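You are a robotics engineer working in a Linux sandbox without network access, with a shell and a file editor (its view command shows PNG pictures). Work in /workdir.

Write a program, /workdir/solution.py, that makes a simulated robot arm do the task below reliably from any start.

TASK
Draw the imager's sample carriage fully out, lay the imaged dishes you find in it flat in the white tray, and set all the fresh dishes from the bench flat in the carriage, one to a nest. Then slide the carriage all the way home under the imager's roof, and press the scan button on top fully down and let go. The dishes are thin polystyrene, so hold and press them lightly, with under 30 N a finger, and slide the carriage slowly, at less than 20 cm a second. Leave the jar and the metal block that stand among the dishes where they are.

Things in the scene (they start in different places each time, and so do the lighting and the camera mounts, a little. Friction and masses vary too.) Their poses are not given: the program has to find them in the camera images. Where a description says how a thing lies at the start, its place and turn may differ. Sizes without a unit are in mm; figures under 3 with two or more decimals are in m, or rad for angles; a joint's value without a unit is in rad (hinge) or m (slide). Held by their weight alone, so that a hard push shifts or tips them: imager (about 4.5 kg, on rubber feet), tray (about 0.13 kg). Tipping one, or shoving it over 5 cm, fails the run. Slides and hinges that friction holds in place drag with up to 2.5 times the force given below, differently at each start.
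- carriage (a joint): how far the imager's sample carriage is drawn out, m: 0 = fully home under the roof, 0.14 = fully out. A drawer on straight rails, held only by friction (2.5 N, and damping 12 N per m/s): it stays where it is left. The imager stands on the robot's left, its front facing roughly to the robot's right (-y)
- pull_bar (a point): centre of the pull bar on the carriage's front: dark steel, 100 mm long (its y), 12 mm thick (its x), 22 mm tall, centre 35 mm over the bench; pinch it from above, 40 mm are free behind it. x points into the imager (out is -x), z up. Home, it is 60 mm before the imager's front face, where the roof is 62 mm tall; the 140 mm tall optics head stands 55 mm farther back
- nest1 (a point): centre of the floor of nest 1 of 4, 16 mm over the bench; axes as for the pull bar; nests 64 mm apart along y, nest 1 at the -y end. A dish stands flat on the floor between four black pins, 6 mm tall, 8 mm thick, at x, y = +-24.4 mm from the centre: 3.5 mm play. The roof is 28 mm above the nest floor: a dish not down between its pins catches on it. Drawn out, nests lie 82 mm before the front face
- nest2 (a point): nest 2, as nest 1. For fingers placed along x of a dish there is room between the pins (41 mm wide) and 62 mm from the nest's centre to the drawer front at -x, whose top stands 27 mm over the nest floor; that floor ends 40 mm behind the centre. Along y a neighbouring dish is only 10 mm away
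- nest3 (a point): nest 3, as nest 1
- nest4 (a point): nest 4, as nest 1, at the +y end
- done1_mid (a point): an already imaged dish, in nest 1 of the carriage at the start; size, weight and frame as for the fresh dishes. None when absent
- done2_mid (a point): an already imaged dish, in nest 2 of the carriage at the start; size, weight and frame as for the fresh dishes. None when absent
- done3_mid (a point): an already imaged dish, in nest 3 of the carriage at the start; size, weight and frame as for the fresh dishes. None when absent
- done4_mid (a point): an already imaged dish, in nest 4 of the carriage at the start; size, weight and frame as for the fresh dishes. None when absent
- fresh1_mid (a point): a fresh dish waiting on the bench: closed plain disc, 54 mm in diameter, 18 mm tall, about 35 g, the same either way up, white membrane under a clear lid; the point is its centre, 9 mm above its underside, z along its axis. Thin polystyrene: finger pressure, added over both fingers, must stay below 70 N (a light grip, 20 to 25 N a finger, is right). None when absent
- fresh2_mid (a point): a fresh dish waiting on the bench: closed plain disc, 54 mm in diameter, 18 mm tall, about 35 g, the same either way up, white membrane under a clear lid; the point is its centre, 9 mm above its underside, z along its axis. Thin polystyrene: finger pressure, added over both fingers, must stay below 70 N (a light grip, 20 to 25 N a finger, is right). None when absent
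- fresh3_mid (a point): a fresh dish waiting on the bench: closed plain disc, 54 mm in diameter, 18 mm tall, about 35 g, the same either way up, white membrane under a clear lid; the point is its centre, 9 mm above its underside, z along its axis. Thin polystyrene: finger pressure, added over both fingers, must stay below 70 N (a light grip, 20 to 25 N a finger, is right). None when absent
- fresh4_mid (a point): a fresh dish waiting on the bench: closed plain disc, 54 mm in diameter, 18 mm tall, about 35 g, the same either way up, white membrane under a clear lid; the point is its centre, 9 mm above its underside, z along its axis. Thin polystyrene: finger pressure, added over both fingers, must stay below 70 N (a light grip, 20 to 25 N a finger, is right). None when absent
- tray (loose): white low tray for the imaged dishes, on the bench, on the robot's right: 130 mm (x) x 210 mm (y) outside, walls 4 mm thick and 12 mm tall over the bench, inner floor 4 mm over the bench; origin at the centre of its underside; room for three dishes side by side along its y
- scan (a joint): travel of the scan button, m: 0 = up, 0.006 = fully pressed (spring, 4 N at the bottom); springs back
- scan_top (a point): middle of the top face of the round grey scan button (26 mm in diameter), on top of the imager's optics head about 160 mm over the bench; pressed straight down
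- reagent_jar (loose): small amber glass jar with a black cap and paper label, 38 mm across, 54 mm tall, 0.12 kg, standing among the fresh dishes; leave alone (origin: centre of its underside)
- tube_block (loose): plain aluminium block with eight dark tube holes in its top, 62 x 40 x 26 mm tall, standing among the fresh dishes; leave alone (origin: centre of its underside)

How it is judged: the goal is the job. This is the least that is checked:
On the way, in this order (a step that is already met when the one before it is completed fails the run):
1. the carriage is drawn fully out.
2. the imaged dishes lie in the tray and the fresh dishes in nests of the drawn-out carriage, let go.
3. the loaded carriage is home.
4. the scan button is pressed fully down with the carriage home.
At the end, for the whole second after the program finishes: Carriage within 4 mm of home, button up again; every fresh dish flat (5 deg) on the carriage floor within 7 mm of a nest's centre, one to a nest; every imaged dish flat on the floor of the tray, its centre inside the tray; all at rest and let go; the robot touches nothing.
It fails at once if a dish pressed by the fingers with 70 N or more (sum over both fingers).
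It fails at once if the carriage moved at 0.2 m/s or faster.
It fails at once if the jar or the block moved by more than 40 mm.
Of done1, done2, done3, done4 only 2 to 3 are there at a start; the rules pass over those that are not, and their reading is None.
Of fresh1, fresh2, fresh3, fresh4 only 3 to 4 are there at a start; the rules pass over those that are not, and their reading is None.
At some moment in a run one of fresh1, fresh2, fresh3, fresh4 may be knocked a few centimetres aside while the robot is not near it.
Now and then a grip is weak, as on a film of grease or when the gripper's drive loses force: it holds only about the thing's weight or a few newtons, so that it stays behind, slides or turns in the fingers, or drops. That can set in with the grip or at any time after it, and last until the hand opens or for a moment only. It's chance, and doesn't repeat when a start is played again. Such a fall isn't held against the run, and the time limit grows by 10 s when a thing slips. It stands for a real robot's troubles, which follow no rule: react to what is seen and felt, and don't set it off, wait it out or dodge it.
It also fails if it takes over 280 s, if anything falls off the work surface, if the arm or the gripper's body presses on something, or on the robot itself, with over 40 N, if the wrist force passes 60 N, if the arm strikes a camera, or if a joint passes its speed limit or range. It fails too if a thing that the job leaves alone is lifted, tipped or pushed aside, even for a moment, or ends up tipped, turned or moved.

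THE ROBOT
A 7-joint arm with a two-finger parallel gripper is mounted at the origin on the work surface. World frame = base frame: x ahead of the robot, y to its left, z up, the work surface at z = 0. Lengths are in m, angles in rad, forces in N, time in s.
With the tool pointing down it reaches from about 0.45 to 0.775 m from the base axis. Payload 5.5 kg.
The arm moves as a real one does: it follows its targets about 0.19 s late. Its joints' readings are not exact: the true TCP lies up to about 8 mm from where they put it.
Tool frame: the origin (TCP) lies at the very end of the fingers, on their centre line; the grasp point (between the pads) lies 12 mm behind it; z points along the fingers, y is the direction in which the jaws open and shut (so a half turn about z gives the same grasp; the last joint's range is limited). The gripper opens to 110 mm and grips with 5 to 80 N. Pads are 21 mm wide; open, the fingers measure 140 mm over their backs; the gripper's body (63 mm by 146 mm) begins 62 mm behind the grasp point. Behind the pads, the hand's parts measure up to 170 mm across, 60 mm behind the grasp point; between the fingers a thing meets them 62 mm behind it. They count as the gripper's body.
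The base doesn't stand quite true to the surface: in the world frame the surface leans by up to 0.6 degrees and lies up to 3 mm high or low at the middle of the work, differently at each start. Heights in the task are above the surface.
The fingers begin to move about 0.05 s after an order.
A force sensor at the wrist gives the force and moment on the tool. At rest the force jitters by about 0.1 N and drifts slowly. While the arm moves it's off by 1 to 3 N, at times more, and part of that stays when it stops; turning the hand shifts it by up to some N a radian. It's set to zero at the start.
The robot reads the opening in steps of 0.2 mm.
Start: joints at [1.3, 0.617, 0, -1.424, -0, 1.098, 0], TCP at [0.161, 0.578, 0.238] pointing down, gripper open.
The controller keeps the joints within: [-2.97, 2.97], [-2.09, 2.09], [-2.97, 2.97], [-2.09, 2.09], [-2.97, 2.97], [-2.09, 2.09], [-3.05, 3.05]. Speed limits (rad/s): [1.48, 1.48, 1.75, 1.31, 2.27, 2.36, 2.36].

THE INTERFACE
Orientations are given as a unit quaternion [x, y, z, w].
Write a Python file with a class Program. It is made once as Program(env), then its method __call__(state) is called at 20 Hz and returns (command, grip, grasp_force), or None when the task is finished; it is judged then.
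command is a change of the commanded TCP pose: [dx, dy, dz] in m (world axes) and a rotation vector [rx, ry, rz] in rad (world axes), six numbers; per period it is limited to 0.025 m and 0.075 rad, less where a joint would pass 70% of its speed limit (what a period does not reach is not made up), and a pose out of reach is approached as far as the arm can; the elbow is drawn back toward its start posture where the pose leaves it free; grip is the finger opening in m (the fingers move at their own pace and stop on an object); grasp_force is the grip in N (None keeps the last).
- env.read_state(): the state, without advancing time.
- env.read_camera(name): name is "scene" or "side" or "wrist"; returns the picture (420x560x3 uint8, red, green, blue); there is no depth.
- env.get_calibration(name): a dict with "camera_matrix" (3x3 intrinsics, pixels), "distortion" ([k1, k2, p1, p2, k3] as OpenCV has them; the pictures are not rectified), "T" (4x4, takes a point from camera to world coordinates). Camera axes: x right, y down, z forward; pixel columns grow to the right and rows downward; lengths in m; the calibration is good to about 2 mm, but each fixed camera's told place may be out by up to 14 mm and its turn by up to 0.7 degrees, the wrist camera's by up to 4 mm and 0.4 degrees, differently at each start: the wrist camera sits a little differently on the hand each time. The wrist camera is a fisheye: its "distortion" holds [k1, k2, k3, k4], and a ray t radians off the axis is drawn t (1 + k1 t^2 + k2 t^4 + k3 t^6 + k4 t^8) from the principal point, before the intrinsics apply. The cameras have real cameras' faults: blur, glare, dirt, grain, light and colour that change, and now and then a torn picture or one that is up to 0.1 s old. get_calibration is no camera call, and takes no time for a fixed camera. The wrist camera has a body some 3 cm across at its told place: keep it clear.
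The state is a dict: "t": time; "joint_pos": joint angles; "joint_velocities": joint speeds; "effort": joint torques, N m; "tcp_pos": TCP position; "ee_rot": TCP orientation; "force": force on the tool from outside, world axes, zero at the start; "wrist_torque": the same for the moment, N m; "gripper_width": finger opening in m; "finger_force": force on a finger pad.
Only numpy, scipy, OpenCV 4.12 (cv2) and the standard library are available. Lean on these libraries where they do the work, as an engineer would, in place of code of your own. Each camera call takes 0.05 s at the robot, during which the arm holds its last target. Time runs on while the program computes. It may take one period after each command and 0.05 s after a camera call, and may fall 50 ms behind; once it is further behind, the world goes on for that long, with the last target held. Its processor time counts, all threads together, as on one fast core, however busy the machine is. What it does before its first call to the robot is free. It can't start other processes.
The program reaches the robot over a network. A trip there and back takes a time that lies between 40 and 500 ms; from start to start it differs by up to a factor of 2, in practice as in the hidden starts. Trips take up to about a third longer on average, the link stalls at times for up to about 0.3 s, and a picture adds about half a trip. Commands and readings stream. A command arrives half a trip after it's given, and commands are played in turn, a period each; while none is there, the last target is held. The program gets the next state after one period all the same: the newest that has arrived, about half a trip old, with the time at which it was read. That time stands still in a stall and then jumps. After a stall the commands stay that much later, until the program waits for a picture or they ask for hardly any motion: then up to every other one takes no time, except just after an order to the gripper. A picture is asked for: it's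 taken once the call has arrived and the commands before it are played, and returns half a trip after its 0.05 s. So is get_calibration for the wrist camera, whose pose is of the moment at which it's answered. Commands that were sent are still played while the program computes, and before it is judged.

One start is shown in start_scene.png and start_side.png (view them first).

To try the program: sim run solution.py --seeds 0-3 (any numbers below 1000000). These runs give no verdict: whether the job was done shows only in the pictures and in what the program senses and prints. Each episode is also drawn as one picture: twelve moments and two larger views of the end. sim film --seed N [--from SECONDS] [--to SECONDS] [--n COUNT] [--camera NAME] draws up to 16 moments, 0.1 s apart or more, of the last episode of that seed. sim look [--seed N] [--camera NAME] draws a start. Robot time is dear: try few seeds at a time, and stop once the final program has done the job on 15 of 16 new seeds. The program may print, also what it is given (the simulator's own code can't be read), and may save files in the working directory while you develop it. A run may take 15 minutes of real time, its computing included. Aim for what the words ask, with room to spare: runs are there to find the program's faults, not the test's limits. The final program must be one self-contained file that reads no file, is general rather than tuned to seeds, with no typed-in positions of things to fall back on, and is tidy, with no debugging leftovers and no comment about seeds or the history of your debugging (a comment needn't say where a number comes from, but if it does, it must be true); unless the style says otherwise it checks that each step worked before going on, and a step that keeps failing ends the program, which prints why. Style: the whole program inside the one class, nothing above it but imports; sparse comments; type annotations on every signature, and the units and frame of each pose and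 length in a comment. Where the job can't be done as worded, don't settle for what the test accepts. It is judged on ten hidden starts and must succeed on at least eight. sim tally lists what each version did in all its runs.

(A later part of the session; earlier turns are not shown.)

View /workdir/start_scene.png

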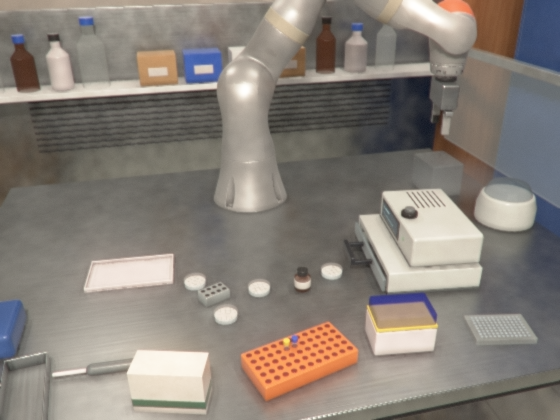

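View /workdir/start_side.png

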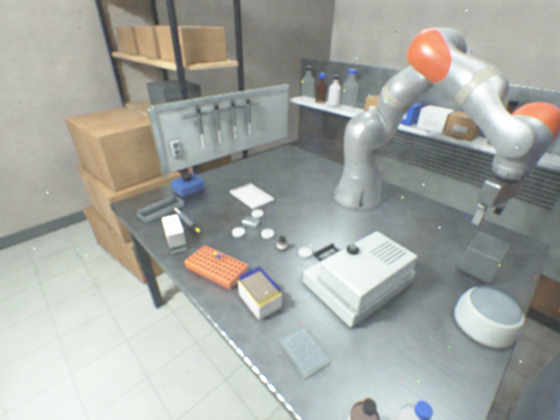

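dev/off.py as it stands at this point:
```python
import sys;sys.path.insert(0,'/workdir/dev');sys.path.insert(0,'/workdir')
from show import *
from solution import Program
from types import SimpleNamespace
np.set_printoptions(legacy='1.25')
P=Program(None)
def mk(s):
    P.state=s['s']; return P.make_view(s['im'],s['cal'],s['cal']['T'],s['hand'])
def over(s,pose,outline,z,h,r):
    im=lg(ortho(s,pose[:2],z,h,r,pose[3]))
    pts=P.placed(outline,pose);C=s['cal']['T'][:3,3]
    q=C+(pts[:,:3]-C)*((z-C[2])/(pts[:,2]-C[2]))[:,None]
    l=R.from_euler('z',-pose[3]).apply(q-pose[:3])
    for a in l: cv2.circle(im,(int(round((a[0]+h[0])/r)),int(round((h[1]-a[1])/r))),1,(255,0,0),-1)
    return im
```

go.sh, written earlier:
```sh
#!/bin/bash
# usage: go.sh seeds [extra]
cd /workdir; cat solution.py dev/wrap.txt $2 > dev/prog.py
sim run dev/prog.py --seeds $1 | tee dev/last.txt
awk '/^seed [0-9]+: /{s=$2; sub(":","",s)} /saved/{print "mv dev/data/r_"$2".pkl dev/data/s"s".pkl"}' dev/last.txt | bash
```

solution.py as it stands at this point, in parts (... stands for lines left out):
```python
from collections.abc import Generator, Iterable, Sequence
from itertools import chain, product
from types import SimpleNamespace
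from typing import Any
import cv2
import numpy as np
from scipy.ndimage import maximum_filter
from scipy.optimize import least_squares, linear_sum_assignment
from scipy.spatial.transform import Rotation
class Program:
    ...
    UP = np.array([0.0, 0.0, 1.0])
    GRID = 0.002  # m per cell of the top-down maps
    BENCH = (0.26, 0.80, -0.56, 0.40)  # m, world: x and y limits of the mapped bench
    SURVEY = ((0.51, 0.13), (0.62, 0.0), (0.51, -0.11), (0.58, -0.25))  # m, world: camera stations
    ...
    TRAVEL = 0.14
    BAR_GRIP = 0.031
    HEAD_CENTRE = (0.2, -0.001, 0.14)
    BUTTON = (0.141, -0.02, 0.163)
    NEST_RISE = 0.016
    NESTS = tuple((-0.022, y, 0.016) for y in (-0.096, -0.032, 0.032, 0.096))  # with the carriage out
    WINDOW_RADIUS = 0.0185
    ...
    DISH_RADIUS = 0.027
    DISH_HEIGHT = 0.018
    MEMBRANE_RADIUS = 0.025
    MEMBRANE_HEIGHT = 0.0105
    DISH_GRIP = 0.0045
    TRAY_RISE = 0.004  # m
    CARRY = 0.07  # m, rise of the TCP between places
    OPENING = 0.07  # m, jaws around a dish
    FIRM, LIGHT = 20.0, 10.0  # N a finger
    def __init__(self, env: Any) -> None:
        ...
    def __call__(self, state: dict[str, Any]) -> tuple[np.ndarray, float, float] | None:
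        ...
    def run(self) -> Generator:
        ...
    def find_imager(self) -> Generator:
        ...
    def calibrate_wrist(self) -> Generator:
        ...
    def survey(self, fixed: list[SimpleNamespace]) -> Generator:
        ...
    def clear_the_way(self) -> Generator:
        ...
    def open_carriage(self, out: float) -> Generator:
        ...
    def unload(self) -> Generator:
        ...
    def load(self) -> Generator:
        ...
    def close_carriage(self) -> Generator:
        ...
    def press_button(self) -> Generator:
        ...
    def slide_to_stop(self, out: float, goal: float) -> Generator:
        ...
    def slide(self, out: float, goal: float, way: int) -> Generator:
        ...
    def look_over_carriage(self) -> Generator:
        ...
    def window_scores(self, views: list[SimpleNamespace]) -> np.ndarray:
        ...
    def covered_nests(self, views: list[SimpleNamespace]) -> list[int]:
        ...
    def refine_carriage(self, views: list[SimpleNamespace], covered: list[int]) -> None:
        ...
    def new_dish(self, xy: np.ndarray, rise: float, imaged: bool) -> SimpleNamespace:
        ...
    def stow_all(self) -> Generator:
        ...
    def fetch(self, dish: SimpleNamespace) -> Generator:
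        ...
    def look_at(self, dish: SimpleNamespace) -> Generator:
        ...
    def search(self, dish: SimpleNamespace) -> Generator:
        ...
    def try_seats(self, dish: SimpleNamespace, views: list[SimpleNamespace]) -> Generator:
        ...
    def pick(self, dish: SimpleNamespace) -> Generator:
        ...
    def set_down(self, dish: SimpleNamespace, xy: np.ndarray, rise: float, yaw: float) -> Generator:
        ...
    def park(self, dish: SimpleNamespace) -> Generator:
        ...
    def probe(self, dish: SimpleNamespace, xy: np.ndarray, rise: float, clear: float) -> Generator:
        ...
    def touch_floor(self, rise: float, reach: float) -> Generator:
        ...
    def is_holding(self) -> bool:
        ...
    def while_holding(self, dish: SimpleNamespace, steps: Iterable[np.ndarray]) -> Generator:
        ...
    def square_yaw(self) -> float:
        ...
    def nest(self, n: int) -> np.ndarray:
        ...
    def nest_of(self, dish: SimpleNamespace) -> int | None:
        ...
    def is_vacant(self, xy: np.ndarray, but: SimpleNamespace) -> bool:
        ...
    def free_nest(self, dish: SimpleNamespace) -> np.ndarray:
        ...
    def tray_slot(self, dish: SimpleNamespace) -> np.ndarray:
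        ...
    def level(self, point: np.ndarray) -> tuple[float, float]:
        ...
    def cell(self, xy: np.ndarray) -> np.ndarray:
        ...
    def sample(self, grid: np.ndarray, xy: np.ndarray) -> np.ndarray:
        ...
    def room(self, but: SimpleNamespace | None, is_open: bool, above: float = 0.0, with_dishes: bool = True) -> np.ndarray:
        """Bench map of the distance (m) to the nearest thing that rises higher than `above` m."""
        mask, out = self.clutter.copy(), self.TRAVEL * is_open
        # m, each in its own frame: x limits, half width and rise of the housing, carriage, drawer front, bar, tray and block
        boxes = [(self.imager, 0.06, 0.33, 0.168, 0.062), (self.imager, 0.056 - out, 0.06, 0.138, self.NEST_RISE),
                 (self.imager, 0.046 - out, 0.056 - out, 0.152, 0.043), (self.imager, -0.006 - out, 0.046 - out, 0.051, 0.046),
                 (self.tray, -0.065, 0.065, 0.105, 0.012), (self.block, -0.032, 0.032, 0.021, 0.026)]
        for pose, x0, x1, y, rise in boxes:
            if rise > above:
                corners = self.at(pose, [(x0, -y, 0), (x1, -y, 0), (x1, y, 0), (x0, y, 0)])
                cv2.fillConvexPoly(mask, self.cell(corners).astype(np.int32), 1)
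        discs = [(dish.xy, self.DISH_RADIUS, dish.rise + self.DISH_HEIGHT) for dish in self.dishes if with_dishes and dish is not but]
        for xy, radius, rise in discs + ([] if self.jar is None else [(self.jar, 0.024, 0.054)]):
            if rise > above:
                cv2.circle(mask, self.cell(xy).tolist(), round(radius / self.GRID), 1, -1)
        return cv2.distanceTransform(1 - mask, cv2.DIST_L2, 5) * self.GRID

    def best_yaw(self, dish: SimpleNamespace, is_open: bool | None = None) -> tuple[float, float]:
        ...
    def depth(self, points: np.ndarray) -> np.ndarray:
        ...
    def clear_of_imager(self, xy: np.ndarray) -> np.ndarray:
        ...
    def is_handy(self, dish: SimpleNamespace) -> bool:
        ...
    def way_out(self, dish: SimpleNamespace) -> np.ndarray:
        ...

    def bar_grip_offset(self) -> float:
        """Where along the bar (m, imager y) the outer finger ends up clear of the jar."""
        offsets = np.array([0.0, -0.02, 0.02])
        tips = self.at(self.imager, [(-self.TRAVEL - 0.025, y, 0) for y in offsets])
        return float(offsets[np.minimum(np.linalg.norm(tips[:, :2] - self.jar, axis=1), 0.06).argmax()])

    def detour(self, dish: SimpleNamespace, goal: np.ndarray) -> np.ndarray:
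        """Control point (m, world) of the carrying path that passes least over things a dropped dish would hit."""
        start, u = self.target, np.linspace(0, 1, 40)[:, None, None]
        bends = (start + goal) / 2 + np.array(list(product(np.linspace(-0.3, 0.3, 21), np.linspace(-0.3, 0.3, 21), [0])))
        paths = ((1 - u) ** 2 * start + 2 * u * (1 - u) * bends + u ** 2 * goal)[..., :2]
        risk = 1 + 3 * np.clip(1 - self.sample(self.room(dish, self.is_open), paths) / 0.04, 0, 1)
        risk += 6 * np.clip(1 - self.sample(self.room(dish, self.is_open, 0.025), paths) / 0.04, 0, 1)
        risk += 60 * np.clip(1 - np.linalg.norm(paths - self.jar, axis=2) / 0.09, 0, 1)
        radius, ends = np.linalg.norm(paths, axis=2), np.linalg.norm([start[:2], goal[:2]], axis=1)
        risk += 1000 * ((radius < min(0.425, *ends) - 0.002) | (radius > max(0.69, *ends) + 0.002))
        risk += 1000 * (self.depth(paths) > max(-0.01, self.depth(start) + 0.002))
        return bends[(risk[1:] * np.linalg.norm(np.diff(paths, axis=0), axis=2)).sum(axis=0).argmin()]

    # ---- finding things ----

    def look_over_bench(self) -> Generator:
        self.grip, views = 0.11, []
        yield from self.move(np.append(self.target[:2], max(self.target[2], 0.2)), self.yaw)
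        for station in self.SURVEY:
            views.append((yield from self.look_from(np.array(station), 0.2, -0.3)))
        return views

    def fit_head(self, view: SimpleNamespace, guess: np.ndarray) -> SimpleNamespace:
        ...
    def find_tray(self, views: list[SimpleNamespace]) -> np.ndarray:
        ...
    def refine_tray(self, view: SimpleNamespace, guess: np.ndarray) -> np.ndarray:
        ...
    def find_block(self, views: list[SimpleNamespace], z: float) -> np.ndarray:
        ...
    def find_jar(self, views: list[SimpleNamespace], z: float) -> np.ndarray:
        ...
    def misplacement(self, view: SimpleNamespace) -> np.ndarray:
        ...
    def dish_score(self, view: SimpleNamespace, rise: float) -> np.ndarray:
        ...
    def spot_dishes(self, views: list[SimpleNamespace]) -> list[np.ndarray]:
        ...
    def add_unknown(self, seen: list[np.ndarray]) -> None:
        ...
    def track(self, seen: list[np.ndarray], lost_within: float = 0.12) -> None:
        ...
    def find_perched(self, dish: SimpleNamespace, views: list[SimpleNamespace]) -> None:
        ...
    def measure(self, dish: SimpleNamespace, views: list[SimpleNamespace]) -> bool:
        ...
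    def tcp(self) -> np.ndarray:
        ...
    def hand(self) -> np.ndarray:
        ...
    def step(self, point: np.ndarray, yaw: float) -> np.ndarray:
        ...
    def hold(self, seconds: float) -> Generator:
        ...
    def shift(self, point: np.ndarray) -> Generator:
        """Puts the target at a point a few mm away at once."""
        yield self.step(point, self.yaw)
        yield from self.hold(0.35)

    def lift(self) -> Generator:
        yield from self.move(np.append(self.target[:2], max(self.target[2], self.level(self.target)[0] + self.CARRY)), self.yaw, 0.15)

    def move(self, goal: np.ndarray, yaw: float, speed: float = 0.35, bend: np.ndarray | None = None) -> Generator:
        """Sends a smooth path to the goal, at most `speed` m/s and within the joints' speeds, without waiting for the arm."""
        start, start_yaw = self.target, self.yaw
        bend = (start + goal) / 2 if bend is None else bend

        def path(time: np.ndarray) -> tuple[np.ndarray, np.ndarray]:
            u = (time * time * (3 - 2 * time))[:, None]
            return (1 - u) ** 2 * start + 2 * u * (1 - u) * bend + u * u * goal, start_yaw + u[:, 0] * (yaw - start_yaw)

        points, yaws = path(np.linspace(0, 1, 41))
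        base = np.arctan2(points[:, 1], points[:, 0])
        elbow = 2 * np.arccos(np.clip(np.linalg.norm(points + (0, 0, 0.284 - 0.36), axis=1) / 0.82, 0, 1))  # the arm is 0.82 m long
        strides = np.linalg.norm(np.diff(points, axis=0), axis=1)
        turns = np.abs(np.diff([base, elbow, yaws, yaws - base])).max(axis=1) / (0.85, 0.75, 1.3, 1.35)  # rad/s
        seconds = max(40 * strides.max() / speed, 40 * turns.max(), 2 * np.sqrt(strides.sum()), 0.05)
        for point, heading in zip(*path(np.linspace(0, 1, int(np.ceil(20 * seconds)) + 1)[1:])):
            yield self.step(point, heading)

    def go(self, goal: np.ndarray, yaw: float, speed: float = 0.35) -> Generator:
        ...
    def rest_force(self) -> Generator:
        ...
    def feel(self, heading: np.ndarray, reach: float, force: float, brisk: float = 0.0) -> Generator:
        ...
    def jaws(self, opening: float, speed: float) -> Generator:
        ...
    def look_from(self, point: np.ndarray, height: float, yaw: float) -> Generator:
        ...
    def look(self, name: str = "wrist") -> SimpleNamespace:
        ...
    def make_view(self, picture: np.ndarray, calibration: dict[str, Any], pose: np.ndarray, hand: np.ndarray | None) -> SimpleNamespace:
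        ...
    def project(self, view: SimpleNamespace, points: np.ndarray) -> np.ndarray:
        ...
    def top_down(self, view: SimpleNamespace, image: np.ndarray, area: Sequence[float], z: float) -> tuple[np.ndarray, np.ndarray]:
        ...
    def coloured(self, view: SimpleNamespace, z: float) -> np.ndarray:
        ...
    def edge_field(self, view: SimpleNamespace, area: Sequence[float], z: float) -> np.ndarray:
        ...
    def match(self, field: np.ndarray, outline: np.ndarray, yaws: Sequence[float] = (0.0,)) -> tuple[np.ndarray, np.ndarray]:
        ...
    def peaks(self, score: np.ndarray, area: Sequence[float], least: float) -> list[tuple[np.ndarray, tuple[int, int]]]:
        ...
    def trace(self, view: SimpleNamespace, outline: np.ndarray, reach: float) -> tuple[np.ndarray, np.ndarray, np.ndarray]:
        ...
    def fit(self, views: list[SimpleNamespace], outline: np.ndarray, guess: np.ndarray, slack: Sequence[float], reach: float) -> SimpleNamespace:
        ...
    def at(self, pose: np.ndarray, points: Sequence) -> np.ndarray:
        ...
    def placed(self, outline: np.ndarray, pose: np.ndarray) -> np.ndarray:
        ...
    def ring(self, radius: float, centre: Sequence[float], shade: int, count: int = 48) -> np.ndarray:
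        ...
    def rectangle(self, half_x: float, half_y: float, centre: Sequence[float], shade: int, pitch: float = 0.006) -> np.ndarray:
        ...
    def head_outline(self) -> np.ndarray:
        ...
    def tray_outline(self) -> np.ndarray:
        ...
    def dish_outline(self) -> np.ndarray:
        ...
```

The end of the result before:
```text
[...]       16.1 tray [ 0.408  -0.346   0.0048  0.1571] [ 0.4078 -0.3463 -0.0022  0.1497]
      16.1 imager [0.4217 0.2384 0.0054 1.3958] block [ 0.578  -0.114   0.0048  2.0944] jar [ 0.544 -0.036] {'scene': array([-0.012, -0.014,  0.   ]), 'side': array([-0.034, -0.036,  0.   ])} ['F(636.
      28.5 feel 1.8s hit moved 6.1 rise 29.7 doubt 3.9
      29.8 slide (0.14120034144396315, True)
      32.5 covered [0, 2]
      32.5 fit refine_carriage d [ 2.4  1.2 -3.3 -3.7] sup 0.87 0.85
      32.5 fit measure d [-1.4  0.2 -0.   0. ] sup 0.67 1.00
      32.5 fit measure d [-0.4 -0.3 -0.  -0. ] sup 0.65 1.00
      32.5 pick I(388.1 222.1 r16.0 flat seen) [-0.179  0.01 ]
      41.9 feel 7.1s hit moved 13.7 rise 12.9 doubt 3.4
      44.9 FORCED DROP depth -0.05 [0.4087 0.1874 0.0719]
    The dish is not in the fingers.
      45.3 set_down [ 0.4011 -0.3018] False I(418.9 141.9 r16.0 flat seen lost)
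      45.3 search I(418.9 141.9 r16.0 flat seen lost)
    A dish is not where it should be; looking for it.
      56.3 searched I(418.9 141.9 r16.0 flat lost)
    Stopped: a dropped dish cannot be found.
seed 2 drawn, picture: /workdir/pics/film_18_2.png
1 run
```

```bash
cd /workdir; cat > dev/t12.py <<'EOF'
from off import *
sh,L=load(sys.argv[1])
ims=[s['im'][60:330,130:430] for s in sh if s['who'][0]=='search' and s['hand'] is not None]
sheet([lg(i) for i in ims],'dev/a.png',3,2)
EOF
python3 dev/t12.py 2
```

View /workdir/dev/a.png

View /workdir/pics/film_18_2.png

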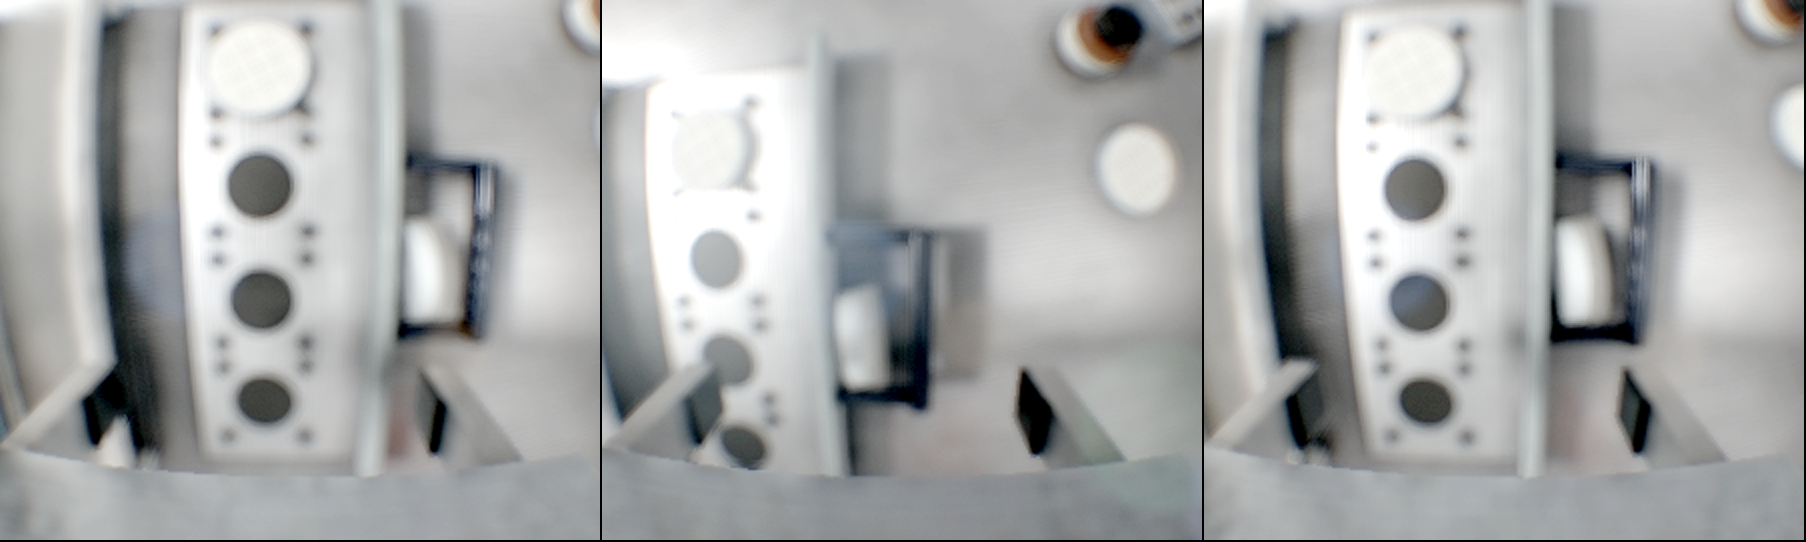

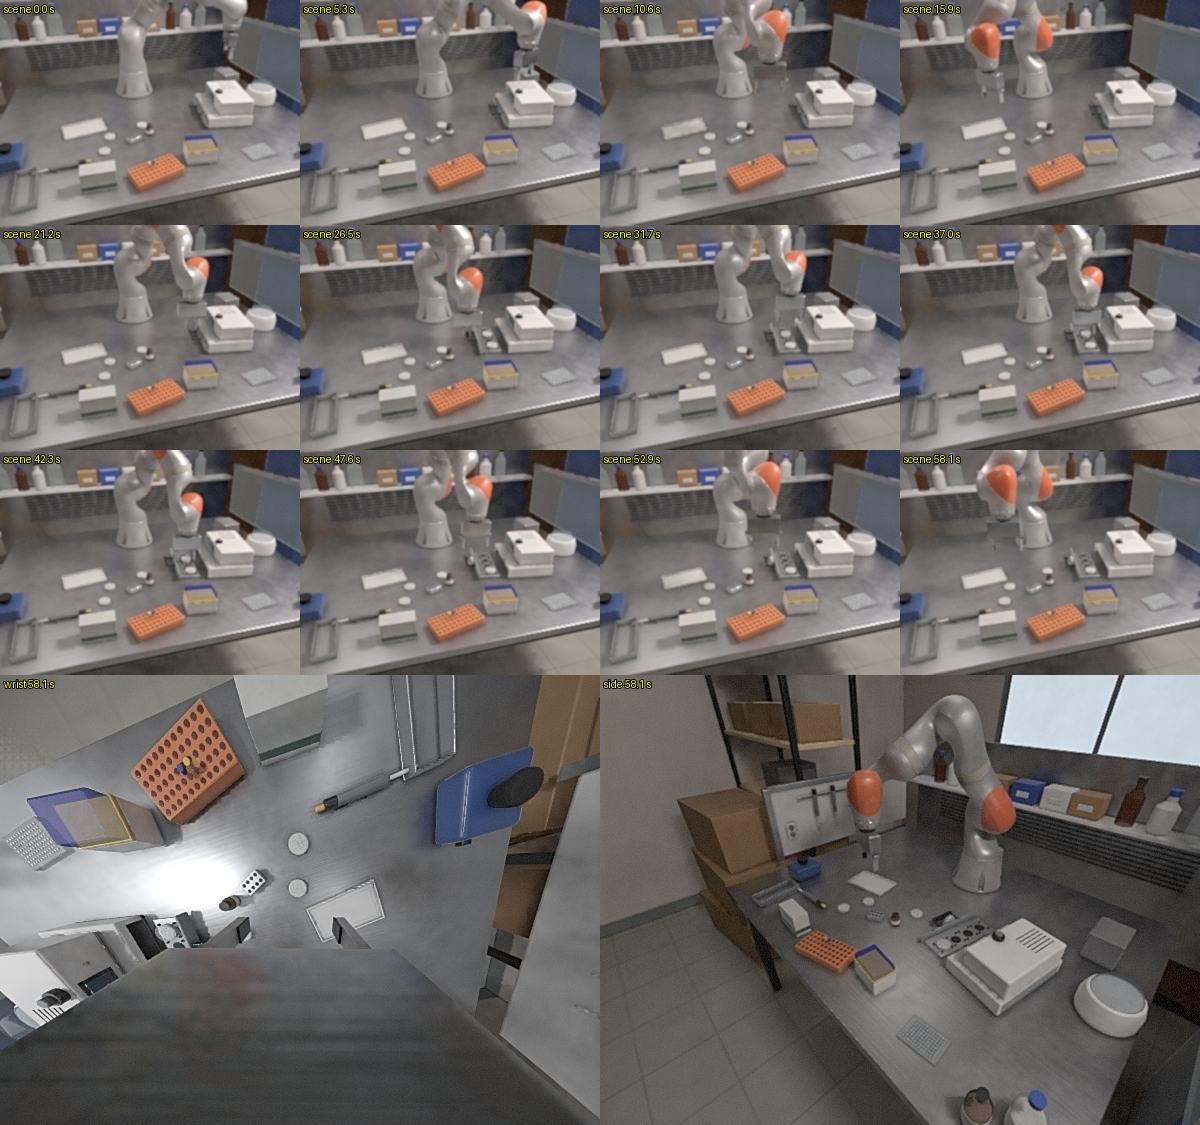

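```bash
cd /workdir; cat > dev/ed.py <<'EOF'
s=open('/workdir/solution.py').read()
def rep(a,b,n=1):
    global s
    assert s.count(a)==n,(a,s.count(a)); s=s.replace(a,b)
def between(a,b,new):
    global s
    i=s.index(a);j=s.index(b,i); s=s[:i]+new+s[j:]
def save(): open('/workdir/solution.py','w').write(s)
EOF
python3 - <<'EOF'
import sys;sys.path.insert(0,'/workdir/dev')
from ed import *
between("    def detour(","    # ---- finding",'''    def detour(self, dish: SimpleNamespace, goal: np.ndarray) -> np.ndarray:
        """Two control points (m, world) for the carrying path that passes least over things a dropped dish would hit."""
        start, bearings = self.target, np.arange(16) * np.pi / 8
        offsets = [(reach * np.cos(bearing), reach * np.sin(bearing), 0) for reach in (0.04, 0.12, 0.24) for bearing in bearings]
        bends = np.array(list(product(start + offsets, goal + offsets)))
        paths = self.curve(start, bends[:, 0], bends[:, 1], goal, np.linspace(0, 1, 40)[:, None, None])[..., :2]
        bar = np.linalg.norm(paths[:, :, None] - self.at(self.imager, [(0.02 - self.TRAVEL * self.is_open, y, 0) for y in (-0.025, 0.025)])[:, :2], axis=3)
        risk = 1 + 2 * np.clip(1 - self.sample(self.room(dish, self.is_open), paths) / 0.04, 0, 1)
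        risk += 8 * np.clip(1 - self.sample(self.room(dish, self.is_open, 0.036), paths) / 0.03, 0, 1)
        risk += 60 * np.clip(1 - bar.min(axis=2) / 0.07, 0, 1)
        risk += 100 * np.clip(1 - np.linalg.norm(paths - self.jar, axis=2) / 0.09, 0, 1)
        radius, ends = np.linalg.norm(paths, axis=2), np.linalg.norm([start[:2], goal[:2]], axis=1)
        risk += 1000 * ((radius < min(0.405, *ends) - 0.002) | (radius > max(0.69, *ends) + 0.002))
        risk += 1000 * (self.depth(paths) > max(-0.005, self.depth(start) + 0.002))
        return bends[(risk[1:] * np.linalg.norm(np.diff(paths, axis=0), axis=2)).sum(axis=0).argmin()]

''')
rep("bend: np.ndarray | None = None","bends: np.ndarray | None = None")
rep("        bend = (start + goal) / 2 if bend is None else bend\n","        bends = np.linspace(start, goal, 4)[1:3] if bends is None else bends\n")
rep("return (1 - u) ** 2 * start + 2 * u * (1 - u) * bend + u * u * goal, start_yaw","return self.curve(start, *bends, goal, u), start_yaw")
rep("    def move(",'''    def curve(self, start: np.ndarray, first: np.ndarray, second: np.ndarray, goal: np.ndarray, u: np.ndarray) -> np.ndarray:
        """Points (m, world) of a cubic Bezier curve."""
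        return (1 - u) ** 3 * start + 3 * u * (1 - u) * ((1 - u) * first + u * second) + u ** 3 * goal

    def move(''')
between("        # m, each in its own frame: x limits","        discs = ",'''        # m, each in its own frame: x and y limits and rise of the housing, carriage, drawer front, bar, block and tray
        boxes = [(self.imager, 0.06, 0.33, -0.168, 0.168, 0.062), (self.imager, 0.056 - out, 0.06, -0.138, 0.138, self.NEST_RISE),
                 (self.imager, 0.046 - out, 0.056 - out, -0.152, 0.152, 0.043), (self.imager, -0.006 - out, 0.046 - out, -0.051, 0.051, 0.046),
                 (self.block, -0.032, 0.032, -0.021, 0.021, 0.026), (self.tray, -0.065, 0.065, -0.105, 0.105, self.TRAY_RISE)]
        for side in (-1, 1):
            boxes += [(self.tray, side * 0.061, side * 0.065, -0.105, 0.105, 0.012), (self.tray, -0.065, 0.065, side * 0.101, side * 0.105, 0.012)]
        for pose, x0, x1, y0, y1, rise in boxes:
            if rise > above:
                corners = self.at(pose, [(x0, y0, 0), (x1, y0, 0), (x1, y1, 0), (x0, y1, 0)])
                cv2.fillConvexPoly(mask, self.cell(corners).astype(np.int32), 1)
''')
save()
EOF
cat > dev/t13.py <<'EOF'
from off import *
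import time
S={3:([0.5024,0.263,0,1.59],[0.484,-0.174,0,1.745],[0.586,0.1],[0.458,-0.398,0,-0.12],[(0.636,0.047),(0.531,-0.01),(0.554,-0.124)]),
2:([0.424,0.239,0,1.39],[0.578,-0.114,0,2.09],[0.544,-0.036],[0.408,-0.346,0,0.15],[(0.636,-0.263),(0.525,-0.226),(0.464,-0.046)]),
4:([0.466,0.157,0,1.39],[0.468,-0.114,0,1.39],[0.526,0.012],[0.492,-0.413,0,-0.23],[(0.568,-0.179),(0.607,-0.028),(0.437,-0.228)]),
1:([0.5,0.167,0,1.744],[0.574,-0.17,0,1.57],[0.588,0.0],[0.484,-0.295,0,0.28],[(0.546,-0.064),(0.708,-0.088),(0.466,-0.018),(0.44,-0.096)])}
ims=[]
for k,(im,bl,jar,tr,ds) in S.items():
    P.imager,P.block,P.jar,P.tray=map(np.array,(im,bl,jar,tr));P.is_open=True
    P.clutter=np.zeros((480,270),np.uint8);P.dishes=[P.new_dish(np.array(d),0.,False) for d in ds]
    o=np.dstack([(P.room(None,True,h)>0)*1 for h in(0,)]*3)*100+np.dstack([(P.room(None,True,0.02)>0)]*3)*120;o=o.astype(np.uint8).copy()
    t=time.process_time()
    jobs=[(None,P.nest(n),P.tray[:2],(255,0,0)) for n in range(4)]+[(d,d.xy,P.nest(n),(0,0,255)) for n,d in enumerate(P.dishes)]
    for d,a,b,c in jobs:
        P.target=np.append(a,0.07);g=np.append(b,0.07);bn=P.detour(d,g)
        cv2.polylines(o,[P.cell(P.curve(P.target,*bn,g,np.linspace(0,1,50)[:,None])).astype(np.int32)],False,c)
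    print(time.process_time()-t);ims.append(o[::-1])
sheet(ims,'dev/a.png',4,1.5)
EOF
python3 dev/t13.py
```

View /workdir/dev/a.png

```text
0.213757482
0.21257706200000004
0.21918701400000007
0.24789371500000001
```

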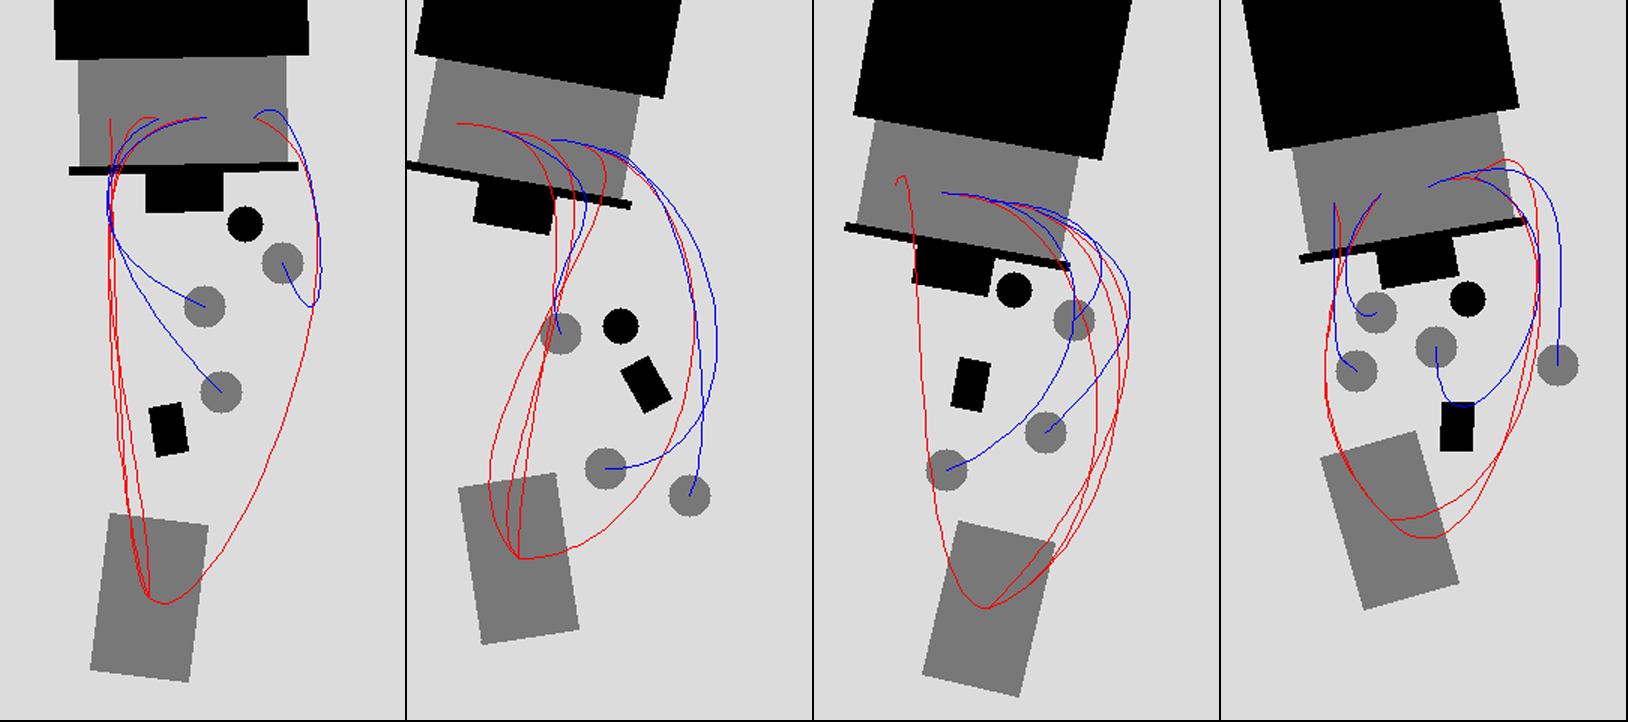

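```bash
cd /workdir; sed -i 's/max(0.69, \*ends)/max(0.67, *ends)/' solution.py
cat dev/drop.txt > dev/d1.txt; echo "PLAN={0:('depth',-0.035),2:('depth',-0.075),4:('depth',-0.085),6:('depth',-0.125)}" >> dev/d1.txt
dev/go.sh 3 dev/d1.txt | cut -c1-160 | tail -n +12; python3 dev/t12.py 3
```

View /workdir/dev/a.png

```text
      33.2 covered [0, 2]
      33.2 fit refine_carriage d [  2.3   1.2  -2.9 -10. ] sup 0.84 0.80
      33.2 fit measure d [ 0.  -2.8  0.  -0. ] sup 0.55 1.00
      33.2 fit measure d [-0.2  0.  -0.   0. ] sup 0.59 1.00
      33.2 pick I(470.5 238.9 r16.0 flat seen) [0.015 0.01 ]
      42.2 feel 7.1s hit moved 14.3 rise 12.3 doubt 3.4
      44.9 FORCED DROP depth -0.035 [0.4408 0.2254 0.0696]
    The dish is not in the fingers.
      45.2 set_down [ 0.4637 -0.3533] False I(429.5 209.7 r16.0 flat seen lost)
      45.2 search I(429.5 209.7 r16.0 flat seen lost)
    A dish is not where it should be; looking for it.
      48.8 fit find_perched d [ 1.2 -1.   3.7 -0. ] sup 0.72 1.00
      48.8 searched I(413.2 205.0 r19.7 seen)
      48.8 pick I(413.2 205.0 r19.7 seen) [1.595 0.016]
      56.7 feel 3.9s none moved 7.6 rise 24.1 doubt 0.9
      67.4 feel 4.0s hit moved 17.1 rise 16.2 doubt 4.2
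      73.8 feel 5.5s hit moved 10.5 rise 6.1 doubt 4.2
      75.3 fit measure d [-0.5 -0.3 -0.   0. ] sup 0.90 1.00
    A dish did not land as expected; checking it.
      82.2 feel 5.4s hit moved 10.8 rise 21.6 doubt 0.7
      83.0 set_down [ 0.4637 -0.3533] True I(463.2 -353.6 r4.0 flat seen)
      83.0 pick I(598.7 238.1 r16.0 flat seen) [0.015 0.01 ]
      90.5 feel 3.1s hit moved 3.4 rise 17.6 doubt 1.2
      93.5 FORCED DROP depth -0.075 [0.6361 0.1838 0.071 ]
    The dish is not in the fingers.
      93.9 set_down [ 0.4525 -0.4426] False I(655.8 124.4 r16.0 flat seen lost)
      93.9 search I(655.8 124.4 r16.0 flat seen lost)
    A dish is not where it should be; looking for it.
      100.3 fit measure d [-0.9  0.6  0.  -0. ] sup 1.00 1.00
      100.3 searched I(659.1 122.6 r0.0 flat seen)
      100.3 pick I(659.1 122.6 r0.0 flat seen) [1.144 0.016]
    The dish is not in the fingers.
      104.0 search I(659.0 122.5 r0.0 flat seen lost)
    A dish is not where it should be; looking for it.
      110.4 fit measure d [-0.2 -0.8  0.  -0. ] sup 1.00 1.00
      110.4 searched I(657.8 123.2 r0.0 flat seen)
      110.4 pick I(657.8 123.2 r0.0 flat seen) [1.145 0.016]
      126.4 feel 6.6s hit moved 19.0 rise 7.6 doubt 0.8
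      128.5 fit measure d [-0.2 -1.2 -0.  -0. ] sup 0.96 1.00
      128.5 set_down [ 0.4525 -0.4426] True I(452.3 -443.8 r4.0 flat seen)
      133.3 covered []
      133.3 fit refine_carriage d [-0.3  0.   1.3  2. ] sup 0.87 0.88
      134.9 fit measure d [-0.4 -0.5  0.   0. ] sup 1.00 1.00
      134.9 pick F(635.6 47.5 r0.0 flat seen) [-0.1   0.02]
      140.3 FORCED DROP depth -0.085 [0.6349 0.1859 0.071 ]
    The dish is not in the fingers.
      140.6 set_down [0.5985 0.2411] False F(614.9 220.6 r0.0 flat seen lost)
      140.6 search F(614.9 220.6 r0.0 flat seen lost)
    A dish is not where it should be; looking for it.
      143.9 fit find_perched d [-0.2 -1.1 -2.9  0. ] sup 0.78 1.00
      151.7 feel 5.2s hit moved 9.8 rise 34.4 doubt 0.6
      152.4 searched F(599.8 238.9 r16.0 flat seen stowed)
      154.5 fit measure d [-0.8  0.2  0.   0. ] sup 1.00 1.00
      154.5 pick F(531.2 -9.8 r0.0 flat seen) [-1.24   0.022]
    The dish is not in the fingers.
      158.3 search F(531.2 -9.8 r0.0 flat seen lost)
    A dish is not where it should be; looking for it.
      165.2 fit measure d [-0.  -0.3  0.  -0. ] sup 0.98 1.00
      165.2 searched F(530.0 -10.3 r0.0 flat seen)
      165.2 pick F(530.0 -10.3 r0.0 flat seen) [-1.241  0.022]
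      178.2 feel 5.4s hit moved 17.4 rise 20.5 doubt 0.5
      180.3 fit measure d [0.2 0.8 0.  0. ] sup 0.71 1.00
      180.3 set_down [0.5345 0.2399] True F(534.7 240.7 r16.0 flat seen)
      182.2 fit measure d [-0.6 -1.4  0.   0. ] sup 0.98 1.00
      182.2 pick F(537.4 -69.4 r0.0 flat seen) [0.046 0.033]
      187.4 FORCED DROP depth -0.125 [0.411  0.1415 0.0701]
    The dish is not in the fingers.
      187.7 set_down [0.4705 0.2388] False F(420.7 173.5 r0.0 flat seen lost)
      187.7 search F(420.7 173.5 r0.0 flat seen lost)
    A dish is not where it should be; looking for it.
      191.3 fit find_perched d [ 1.1 -1.   1.1 -0. ] sup 0.79 1.00
      191.3 searched F(417.1 231.0 r25.1 seen)
      191.3 pick F(417.1 231.0 r25.1 seen) [-0.978  0.02 ]
      198.6 feel 4.1s none moved 7.5 rise 29.6 doubt 0.8
      204.7 feel 2.2s hit moved 8.9 rise 29.3 doubt 0.6
      206.8 fit measure d [-1.8  0.8  0.   0. ] sup 0.79 1.00
    A dish did not land as expected; checking it.
      213.4 feel 5.4s hit moved 10.8 rise 33.4 doubt 0.6
      214.2 set_down [0.4705 0.2388] True F(468.7 239.6 r16.0 flat seen)
      217.1 covered [0, 1, 2]
      225.6 feel 1.8s hit moved 4.7 rise 31.5 doubt 0.5
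      227.1 slide (0.000422845176019183, True)
      229.8 fit fit_head d [-1.8  0.7  2.3  5.5] sup 0.65 0.87
      233.4 feel 1.6s hit moved 6.4 rise 162.6 doubt 0.7
      236.0 feel 2.6s hit moved 4.8 rise 156.4 doubt 0.7
    Done: dishes swapped, carriage home, scan button pressed.
seed 3 drawn, picture: /workdir/pics/film_19_3.png
1 run
```

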